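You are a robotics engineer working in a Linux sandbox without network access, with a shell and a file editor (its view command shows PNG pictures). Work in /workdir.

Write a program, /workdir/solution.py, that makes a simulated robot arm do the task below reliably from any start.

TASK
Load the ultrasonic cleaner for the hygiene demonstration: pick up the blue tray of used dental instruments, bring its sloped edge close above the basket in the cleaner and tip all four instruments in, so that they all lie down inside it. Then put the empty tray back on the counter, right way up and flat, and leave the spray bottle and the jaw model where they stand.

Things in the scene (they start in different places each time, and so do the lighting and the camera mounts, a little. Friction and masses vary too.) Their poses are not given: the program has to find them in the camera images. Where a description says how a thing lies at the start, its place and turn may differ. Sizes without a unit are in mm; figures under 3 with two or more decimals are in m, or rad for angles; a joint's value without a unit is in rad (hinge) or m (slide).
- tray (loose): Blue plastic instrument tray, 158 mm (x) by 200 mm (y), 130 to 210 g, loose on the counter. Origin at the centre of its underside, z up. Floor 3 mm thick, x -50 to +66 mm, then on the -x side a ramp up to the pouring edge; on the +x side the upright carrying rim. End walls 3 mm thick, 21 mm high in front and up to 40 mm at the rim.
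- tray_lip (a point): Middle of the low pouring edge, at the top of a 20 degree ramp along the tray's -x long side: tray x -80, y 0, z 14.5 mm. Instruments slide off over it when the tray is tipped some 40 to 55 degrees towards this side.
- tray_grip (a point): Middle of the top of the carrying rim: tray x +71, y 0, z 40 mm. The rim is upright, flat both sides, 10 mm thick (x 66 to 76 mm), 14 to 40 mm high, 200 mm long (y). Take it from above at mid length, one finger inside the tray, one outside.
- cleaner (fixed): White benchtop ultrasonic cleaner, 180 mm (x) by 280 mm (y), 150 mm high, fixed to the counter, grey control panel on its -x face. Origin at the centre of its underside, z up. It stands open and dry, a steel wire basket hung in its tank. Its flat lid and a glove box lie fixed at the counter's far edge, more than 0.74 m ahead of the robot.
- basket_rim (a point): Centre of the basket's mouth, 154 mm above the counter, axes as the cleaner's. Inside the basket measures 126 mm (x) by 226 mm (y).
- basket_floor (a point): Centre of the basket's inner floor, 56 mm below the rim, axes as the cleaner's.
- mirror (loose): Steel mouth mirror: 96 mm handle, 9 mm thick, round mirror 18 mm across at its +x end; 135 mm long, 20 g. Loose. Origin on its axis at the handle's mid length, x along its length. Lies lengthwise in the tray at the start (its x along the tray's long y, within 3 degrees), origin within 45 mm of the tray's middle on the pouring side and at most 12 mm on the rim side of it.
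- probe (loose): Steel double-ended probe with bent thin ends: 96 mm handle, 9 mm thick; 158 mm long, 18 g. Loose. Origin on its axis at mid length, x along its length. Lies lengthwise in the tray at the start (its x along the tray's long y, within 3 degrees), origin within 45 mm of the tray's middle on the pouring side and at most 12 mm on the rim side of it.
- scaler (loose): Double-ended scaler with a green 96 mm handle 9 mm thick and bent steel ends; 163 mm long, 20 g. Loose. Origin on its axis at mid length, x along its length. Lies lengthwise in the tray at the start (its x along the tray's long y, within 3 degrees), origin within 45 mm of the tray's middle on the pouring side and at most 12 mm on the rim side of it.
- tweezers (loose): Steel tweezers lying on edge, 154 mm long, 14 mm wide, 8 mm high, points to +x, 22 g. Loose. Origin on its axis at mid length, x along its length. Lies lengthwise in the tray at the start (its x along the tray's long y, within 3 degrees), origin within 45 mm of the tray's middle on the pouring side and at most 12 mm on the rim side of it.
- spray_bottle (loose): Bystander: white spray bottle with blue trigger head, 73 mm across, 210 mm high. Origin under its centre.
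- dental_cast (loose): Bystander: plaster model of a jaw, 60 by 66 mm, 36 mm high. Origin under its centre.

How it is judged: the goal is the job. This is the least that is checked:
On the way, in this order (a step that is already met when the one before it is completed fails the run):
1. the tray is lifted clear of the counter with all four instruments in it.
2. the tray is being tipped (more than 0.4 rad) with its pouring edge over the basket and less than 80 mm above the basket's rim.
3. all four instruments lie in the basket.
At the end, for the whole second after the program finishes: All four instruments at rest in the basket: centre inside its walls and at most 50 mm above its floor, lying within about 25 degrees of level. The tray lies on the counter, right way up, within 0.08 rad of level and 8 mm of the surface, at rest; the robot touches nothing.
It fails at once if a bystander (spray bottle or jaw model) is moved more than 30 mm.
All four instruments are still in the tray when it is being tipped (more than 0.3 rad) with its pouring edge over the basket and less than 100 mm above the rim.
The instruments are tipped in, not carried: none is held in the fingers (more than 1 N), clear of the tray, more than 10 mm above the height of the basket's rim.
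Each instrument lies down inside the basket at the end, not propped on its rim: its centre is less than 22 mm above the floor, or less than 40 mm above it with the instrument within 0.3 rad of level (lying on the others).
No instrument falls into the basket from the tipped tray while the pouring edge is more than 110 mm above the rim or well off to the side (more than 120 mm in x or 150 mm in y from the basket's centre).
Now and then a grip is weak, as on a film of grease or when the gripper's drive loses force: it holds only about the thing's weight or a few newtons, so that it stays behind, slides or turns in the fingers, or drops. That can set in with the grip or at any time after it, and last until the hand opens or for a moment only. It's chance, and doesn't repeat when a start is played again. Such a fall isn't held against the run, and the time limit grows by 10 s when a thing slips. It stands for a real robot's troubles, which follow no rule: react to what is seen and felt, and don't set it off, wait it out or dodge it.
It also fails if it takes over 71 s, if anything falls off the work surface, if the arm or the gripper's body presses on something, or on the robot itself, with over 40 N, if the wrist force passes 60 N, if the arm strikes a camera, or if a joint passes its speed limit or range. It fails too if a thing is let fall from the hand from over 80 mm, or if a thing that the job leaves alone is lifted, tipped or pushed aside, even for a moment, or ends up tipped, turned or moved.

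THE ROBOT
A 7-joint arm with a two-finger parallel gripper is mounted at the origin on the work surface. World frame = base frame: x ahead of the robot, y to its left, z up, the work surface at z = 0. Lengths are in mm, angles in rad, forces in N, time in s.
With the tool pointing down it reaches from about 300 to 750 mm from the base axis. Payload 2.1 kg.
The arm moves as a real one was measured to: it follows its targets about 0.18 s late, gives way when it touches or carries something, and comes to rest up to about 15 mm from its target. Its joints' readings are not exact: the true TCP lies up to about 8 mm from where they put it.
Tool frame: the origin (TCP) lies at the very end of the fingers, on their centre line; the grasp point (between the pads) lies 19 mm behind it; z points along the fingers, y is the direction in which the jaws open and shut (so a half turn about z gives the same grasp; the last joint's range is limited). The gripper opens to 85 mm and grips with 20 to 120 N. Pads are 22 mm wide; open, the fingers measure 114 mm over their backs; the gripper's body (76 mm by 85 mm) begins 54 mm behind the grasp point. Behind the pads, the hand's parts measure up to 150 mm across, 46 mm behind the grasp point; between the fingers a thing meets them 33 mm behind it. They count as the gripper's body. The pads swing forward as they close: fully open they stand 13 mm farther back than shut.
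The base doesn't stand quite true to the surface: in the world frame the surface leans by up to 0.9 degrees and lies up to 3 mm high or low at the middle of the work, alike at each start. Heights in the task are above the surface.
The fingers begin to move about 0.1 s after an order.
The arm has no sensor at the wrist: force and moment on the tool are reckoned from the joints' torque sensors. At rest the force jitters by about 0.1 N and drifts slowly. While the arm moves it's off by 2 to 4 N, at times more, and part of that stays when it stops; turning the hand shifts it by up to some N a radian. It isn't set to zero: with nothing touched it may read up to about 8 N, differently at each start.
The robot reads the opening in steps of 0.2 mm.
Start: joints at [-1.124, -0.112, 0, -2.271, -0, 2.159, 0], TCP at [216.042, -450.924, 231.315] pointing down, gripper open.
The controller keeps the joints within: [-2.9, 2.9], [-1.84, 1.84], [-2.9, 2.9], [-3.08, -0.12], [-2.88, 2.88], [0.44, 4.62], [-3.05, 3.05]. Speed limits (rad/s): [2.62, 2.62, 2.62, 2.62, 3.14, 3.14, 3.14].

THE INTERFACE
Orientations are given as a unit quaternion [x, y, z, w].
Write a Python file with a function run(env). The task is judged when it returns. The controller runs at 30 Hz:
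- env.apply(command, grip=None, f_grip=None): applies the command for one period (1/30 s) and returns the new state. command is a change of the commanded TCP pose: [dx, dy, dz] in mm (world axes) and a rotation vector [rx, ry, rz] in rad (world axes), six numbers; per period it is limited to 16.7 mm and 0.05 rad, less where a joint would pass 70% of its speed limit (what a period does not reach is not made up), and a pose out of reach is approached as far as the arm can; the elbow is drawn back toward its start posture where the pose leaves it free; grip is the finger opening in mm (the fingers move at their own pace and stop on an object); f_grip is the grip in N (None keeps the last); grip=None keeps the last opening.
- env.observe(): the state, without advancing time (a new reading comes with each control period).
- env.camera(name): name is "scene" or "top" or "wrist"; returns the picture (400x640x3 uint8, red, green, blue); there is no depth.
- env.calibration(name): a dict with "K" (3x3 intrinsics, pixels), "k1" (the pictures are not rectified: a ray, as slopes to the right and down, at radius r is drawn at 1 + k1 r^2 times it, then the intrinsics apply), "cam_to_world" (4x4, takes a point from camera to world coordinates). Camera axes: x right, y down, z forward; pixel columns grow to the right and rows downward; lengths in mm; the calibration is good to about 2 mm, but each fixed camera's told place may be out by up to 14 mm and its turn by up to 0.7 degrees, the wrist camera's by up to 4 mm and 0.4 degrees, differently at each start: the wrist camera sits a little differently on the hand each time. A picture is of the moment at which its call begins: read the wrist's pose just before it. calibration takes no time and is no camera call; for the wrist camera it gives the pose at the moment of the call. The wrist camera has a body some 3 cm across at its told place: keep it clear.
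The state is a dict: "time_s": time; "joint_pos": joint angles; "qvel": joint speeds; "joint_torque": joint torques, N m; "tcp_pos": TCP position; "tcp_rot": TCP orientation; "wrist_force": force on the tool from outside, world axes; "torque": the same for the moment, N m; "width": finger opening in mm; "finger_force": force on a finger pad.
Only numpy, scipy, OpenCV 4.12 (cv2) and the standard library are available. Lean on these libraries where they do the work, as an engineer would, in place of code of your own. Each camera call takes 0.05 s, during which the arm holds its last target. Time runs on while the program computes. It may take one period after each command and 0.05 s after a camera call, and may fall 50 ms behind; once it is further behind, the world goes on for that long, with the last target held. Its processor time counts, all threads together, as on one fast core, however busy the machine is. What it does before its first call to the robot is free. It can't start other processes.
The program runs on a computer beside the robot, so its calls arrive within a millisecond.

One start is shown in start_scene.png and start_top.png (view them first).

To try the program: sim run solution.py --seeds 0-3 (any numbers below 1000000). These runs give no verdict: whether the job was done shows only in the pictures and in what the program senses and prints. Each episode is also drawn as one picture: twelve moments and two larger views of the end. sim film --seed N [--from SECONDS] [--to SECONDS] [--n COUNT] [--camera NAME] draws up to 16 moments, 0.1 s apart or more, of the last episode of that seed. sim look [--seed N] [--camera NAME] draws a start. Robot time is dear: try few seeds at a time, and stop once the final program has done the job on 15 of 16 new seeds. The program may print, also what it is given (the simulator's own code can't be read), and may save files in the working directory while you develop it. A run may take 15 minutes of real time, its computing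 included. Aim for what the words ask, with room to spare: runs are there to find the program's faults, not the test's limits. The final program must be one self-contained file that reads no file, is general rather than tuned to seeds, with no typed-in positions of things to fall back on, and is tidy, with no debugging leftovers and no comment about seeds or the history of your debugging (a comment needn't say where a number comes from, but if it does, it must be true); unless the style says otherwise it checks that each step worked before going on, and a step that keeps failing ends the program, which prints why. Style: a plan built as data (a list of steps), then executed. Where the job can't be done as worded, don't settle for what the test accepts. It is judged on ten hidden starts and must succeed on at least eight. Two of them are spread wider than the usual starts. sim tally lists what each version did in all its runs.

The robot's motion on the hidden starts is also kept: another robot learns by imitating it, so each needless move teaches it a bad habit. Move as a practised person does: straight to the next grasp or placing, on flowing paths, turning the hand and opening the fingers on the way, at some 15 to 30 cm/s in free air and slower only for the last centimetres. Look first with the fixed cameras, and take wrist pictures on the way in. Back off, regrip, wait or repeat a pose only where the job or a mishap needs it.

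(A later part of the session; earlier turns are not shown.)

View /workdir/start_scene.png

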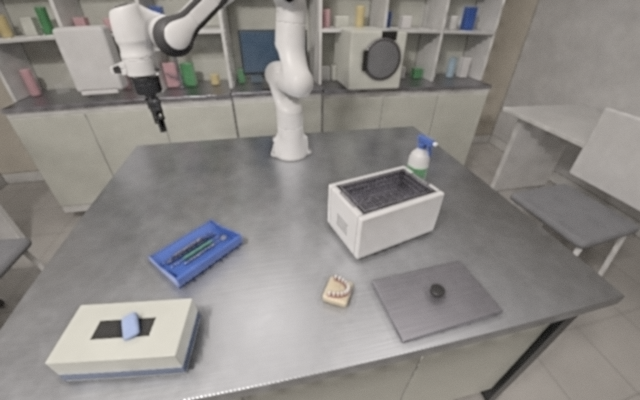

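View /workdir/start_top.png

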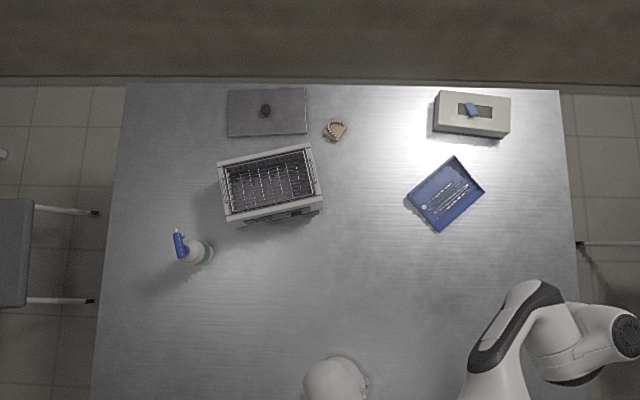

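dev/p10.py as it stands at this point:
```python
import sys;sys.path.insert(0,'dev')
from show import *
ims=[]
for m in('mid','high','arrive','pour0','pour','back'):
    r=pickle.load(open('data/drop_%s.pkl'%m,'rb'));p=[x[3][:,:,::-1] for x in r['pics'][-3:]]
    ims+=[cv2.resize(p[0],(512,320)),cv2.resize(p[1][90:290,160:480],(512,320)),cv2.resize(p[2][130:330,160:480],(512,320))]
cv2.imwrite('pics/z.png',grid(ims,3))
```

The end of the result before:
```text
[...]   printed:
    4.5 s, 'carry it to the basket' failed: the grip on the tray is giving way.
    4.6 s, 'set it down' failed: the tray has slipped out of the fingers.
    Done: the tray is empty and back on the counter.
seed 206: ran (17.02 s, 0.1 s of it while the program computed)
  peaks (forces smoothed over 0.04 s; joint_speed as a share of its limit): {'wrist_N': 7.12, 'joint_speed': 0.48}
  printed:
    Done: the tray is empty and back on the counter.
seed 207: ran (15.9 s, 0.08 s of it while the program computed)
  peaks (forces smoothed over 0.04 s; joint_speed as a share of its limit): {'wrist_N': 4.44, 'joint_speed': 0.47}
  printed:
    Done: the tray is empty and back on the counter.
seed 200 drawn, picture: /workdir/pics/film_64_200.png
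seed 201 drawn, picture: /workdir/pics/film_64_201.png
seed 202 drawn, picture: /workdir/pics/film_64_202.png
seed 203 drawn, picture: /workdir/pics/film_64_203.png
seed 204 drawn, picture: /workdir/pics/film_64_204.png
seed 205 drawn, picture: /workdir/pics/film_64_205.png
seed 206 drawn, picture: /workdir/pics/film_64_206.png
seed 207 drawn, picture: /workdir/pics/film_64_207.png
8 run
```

```bash
cd /workdir; cat > dev/ends.py <<'E'
import sys,cv2,numpy as np
ims=[]
for f in sys.argv[1:]:
    i=cv2.imread(f);t=i[675:,600:];w=i[675:,:600]
    ims.append(cv2.putText(np.hstack([cv2.resize(w,(280,210*2))[:],cv2.convertScaleAbs(cv2.resize(t[130:310,150:450],(700,420),interpolation=cv2.INTER_CUBIC),alpha=1.3)]),f[-7:-4],(5,25),0,.8,(0,255,255),2))
cv2.imwrite('pics/z.png',np.vstack([np.hstack(ims[i:i+2]) for i in range(0,len(ims),2)]))
E
python3 dev/ends.py pics/film_64_20?.png; sim film --seed 202 --from 4.8 --to 12 --n 16 --camera wrist
```

View /workdir/pics/z.png

View /workdir/pics/part_2_202.png

```text
picture: /workdir/pics/part_2_202.png
```

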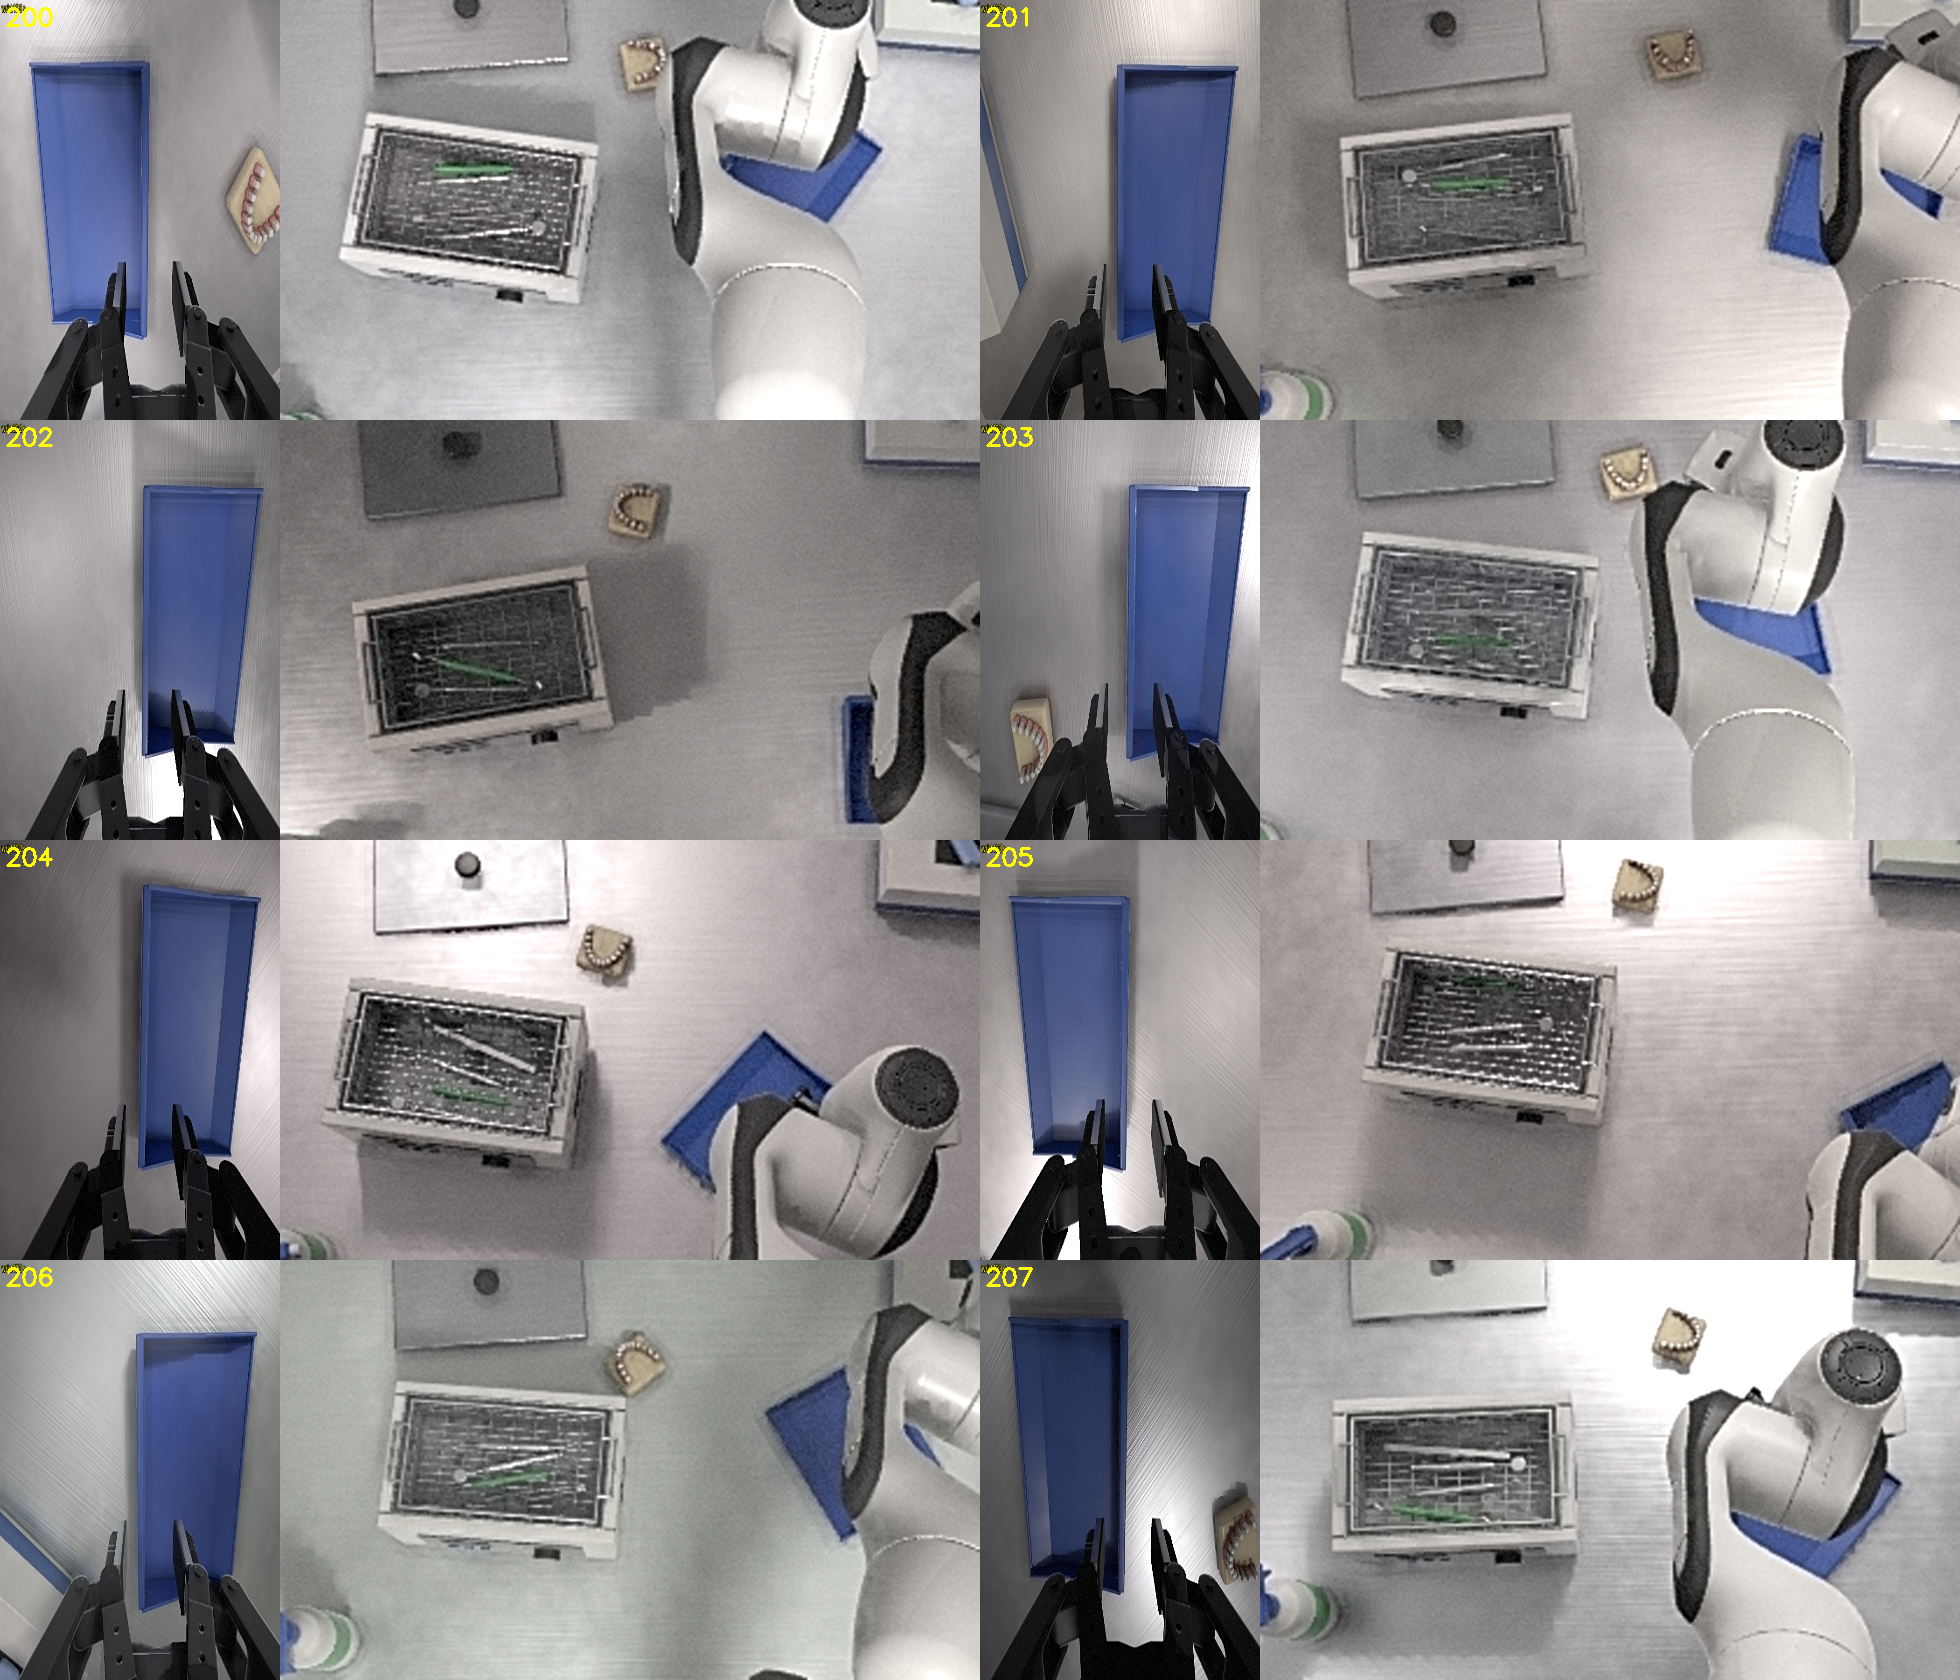

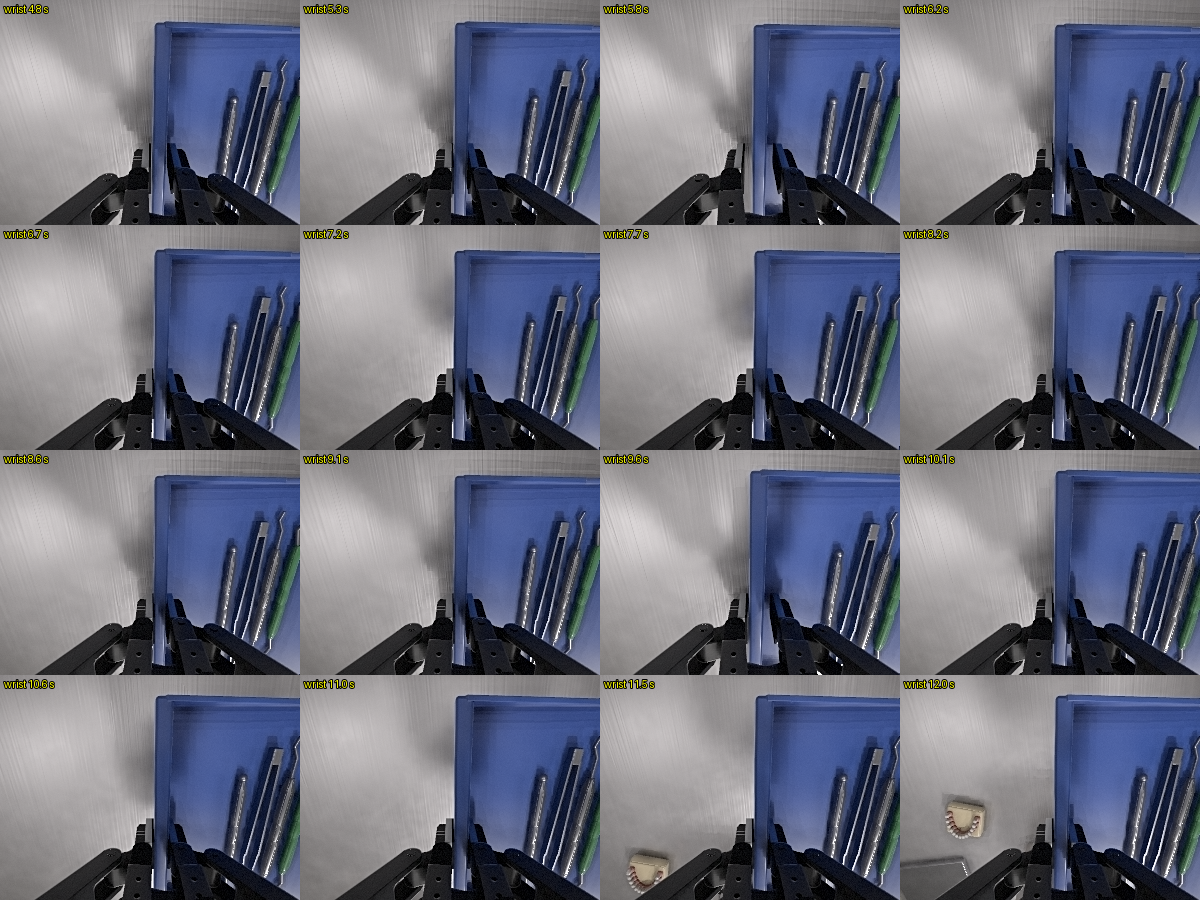

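```bash
cd /workdir; sim run solution.py --seeds 208-215 | cut -c1-150 > dev/out.txt; cat dev/out.txt; sed -i 's/t\[130:310,150:450\],(700,420)/t[130:310,130:490],(760,420)/;s/(280,210\*2)/(220,420)/' dev/ends.py; python3 dev/ends.py $(grep -o '/workdir/pics/film.*png' dev/out.txt)
```

View /workdir/pics/z.png

```text
seed 208: ran (14.37 s, 0.08 s of it while the program computed)
  peaks (forces smoothed over 0.04 s; joint_speed as a share of its limit): {'wrist_N': 9.35, 'joint_speed': 0.55}
  printed:
    Done: the tray is empty and back on the counter.
seed 209: ran (16.14 s, 0.09 s of it while the program computed)
  peaks (forces smoothed over 0.04 s; joint_speed as a share of its limit): {'wrist_N': 5.23, 'joint_speed': 0.44}
  printed:
    Done: the tray is empty and back on the counter.
seed 210: ran (15.8 s, 0.08 s of it while the program computed)
  peaks (forces smoothed over 0.04 s; joint_speed as a share of its limit): {'wrist_N': 3.63, 'joint_speed': 0.39}
  printed:
    Done: the tray is empty and back on the counter.
seed 211: ran (15.85 s, 0.07 s of it while the program computed)
  peaks (forces smoothed over 0.04 s; joint_speed as a share of its limit): {'wrist_N': 4.75, 'joint_speed': 0.47}
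  printed:
    Done: the tray is empty and back on the counter.
seed 212: ran (16.49 s, 0.06 s of it while the program computed)
  peaks (forces smoothed over 0.04 s; joint_speed as a share of its limit): {'wrist_N': 6.62, 'joint_speed': 0.45}
  printed:
    Done: the tray is empty and back on the counter.
seed 213: ran (15.55 s, 0.1 s of it while the program computed)
  peaks (forces smoothed over 0.04 s; joint_speed as a share of its limit): {'wrist_N': 4.05, 'joint_speed': 0.44}
  printed:
    Done: the tray is empty and back on the counter.
seed 214: ran (16.29 s, 0.06 s of it while the program computed)
  peaks (forces smoothed over 0.04 s; joint_speed as a share of its limit): {'wrist_N': 6.33, 'joint_speed': 0.46}
  printed:
    Done: the tray is empty and back on the counter.
seed 215: ran (17.15 s, 0.08 s of it while the program computed)
  peaks (forces smoothed over 0.04 s; joint_speed as a share of its limit): {'wrist_N': 3.93, 'joint_speed': 0.47}
  printed:
    Done: the tray is empty and back on the counter.
seed 208 drawn, picture: /workdir/pics/film_72_208.png
seed 209 drawn, picture: /workdir/pics/film_72_209.png
seed 210 drawn, picture: /workdir/pics/film_72_210.png
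seed 211 drawn, picture: /workdir/pics/film_72_211.png
seed 212 drawn, picture: /workdir/pics/film_72_212.png
seed 213 drawn, picture: /workdir/pics/film_72_213.png
seed 214 drawn, picture: /workdir/pics/film_72_214.png
seed 215 drawn, picture: /workdir/pics/film_72_215.png
8 run
```

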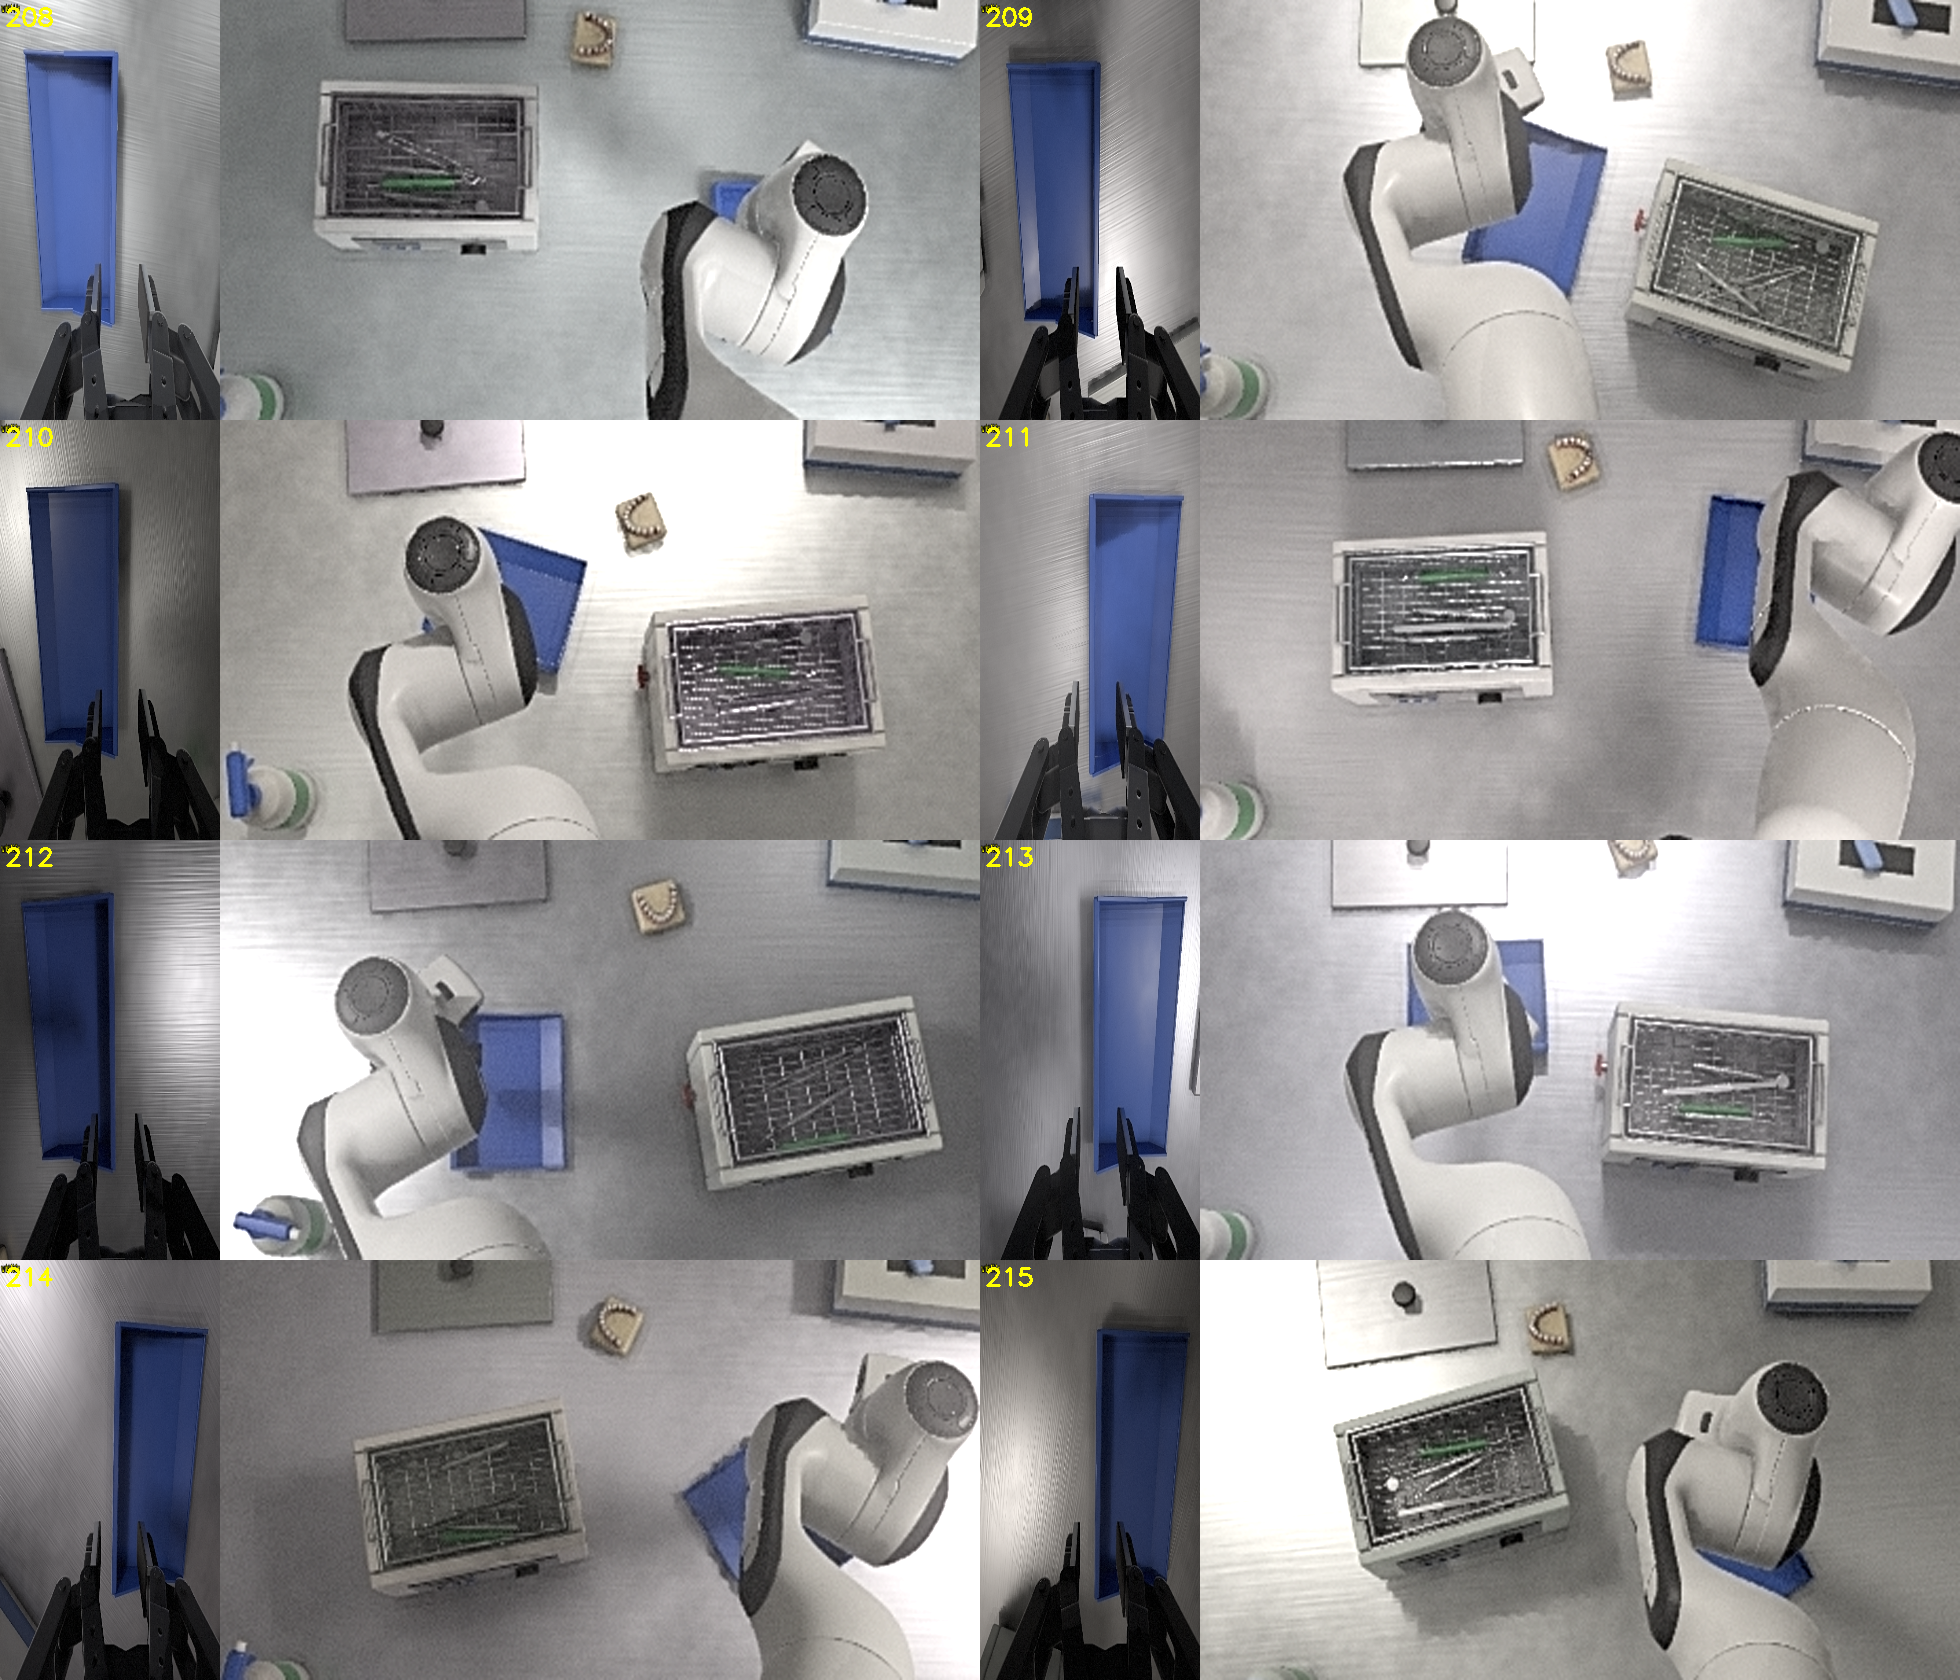

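```bash
cd /workdir; python3 - <<'E'
import glob,cv2,numpy as np
ims=[]
for f in sorted(glob.glob('pics/film_64_2*.png')+glob.glob('pics/film_72_2*.png')):
    i=cv2.imread(f);a=cv2.cvtColor(i[:225,:300],6);b=cv2.cvtColor(i[450:675,900:1200],6)
    ims.append(cv2.putText(cv2.resize(np.dstack([a,a,b])[50:200,80:280],None,fx=2.3,fy=2.3,interpolation=cv2.INTER_CUBIC),f[-7:-4],(5,25),0,.8,(0,255,255),2))
cv2.imwrite('pics/z.png',np.vstack([np.hstack(ims[i:i+4]) for i in range(0,16,4)]))
E
sim tally | tail -25; grep -n "print\|open(\|seed" solution.py; wc -l solution.py
```

View /workdir/pics/z.png

```text
version 1, dev/cap.py: 2 runs, on seeds 0-1; peak wrist force 0 N, highest fall 0 mm, largest shift of a thing to be left alone 0 mm
version 2, dev/cap.py: 18 runs, on seeds 2-19; peak wrist force 0 N, highest fall 0 mm, largest shift of a thing to be left alone 0 mm
version 3, dev/e1.py: 1 runs, on seeds 0; peak wrist force 1 N, highest fall 0 mm, largest shift of a thing to be left alone 0 mm
version 4, dev/h.py: 1 runs, on seeds 0; peak wrist force 4 N, highest fall 58 mm, largest shift of a thing to be left alone 0 mm
version 5, dev/h.py: 8 runs, on seeds 1-3,7,9-10,15,19; peak wrist force 12 N, highest fall 55 mm, largest shift of a thing to be left alone 0 mm
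version 6, dev/drop.py: 6 runs, on seeds 1-3,7,10,15; peak wrist force 11 N, highest fall 677 mm, largest shift of a thing to be left alone 0 mm
version 7, dev/h.py: 13 runs, on seeds 6,11-12,19,100-107; peak wrist force 9 N, highest fall 54 mm, largest shift of a thing to be left alone 0 mm
version 8, dev/inj.py: 4 runs, on seeds 4-5,8,13; peak wrist force 10 N, highest fall 119 mm, largest shift of a thing to be left alone 0 mm
version 9, dev/off40.py: 2 runs, on seeds 11,14; peak wrist force 6 N, highest fall 52 mm, largest shift of a thing to be left alone 0 mm
version 10, dev/h.py: 1 runs, on seeds 106; peak wrist force 5 N, highest fall 53 mm, largest shift of a thing to be left alone 0 mm
version 11, solution.py as it stands: 16 runs, on seeds 200-215; peak wrist force 12 N, highest fall 57 mm, largest shift of a thing to be left alone 0 mm
862:            print(f"{job.arm.state['time_s']:.1f} s, '{step.name}' failed: {reason}.")
864:                print("Stopping with the job unfinished.")
867:    print("Done: the tray is empty and back on the counter.")
867 solution.py
```

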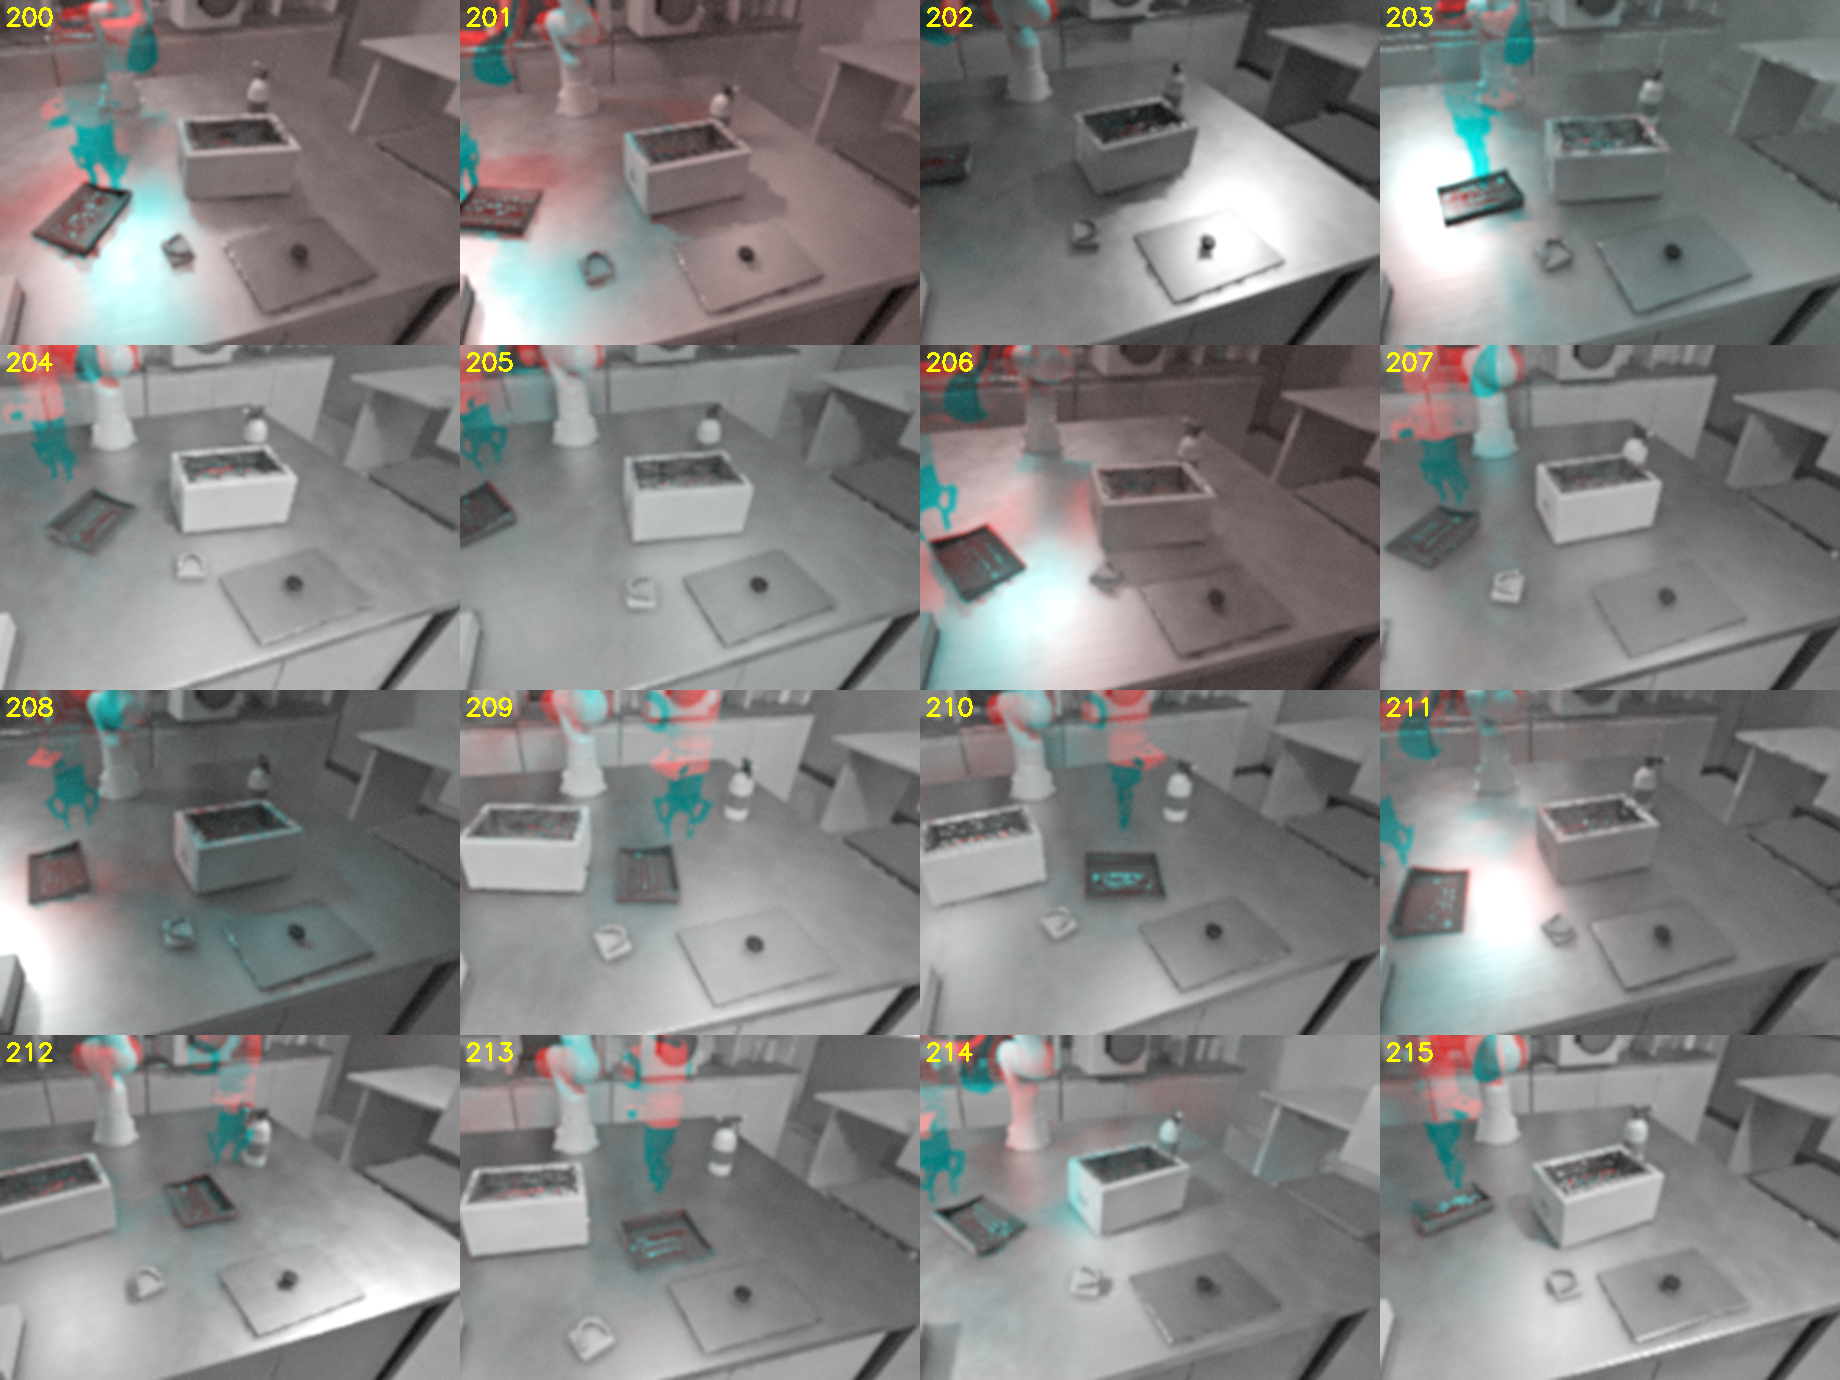

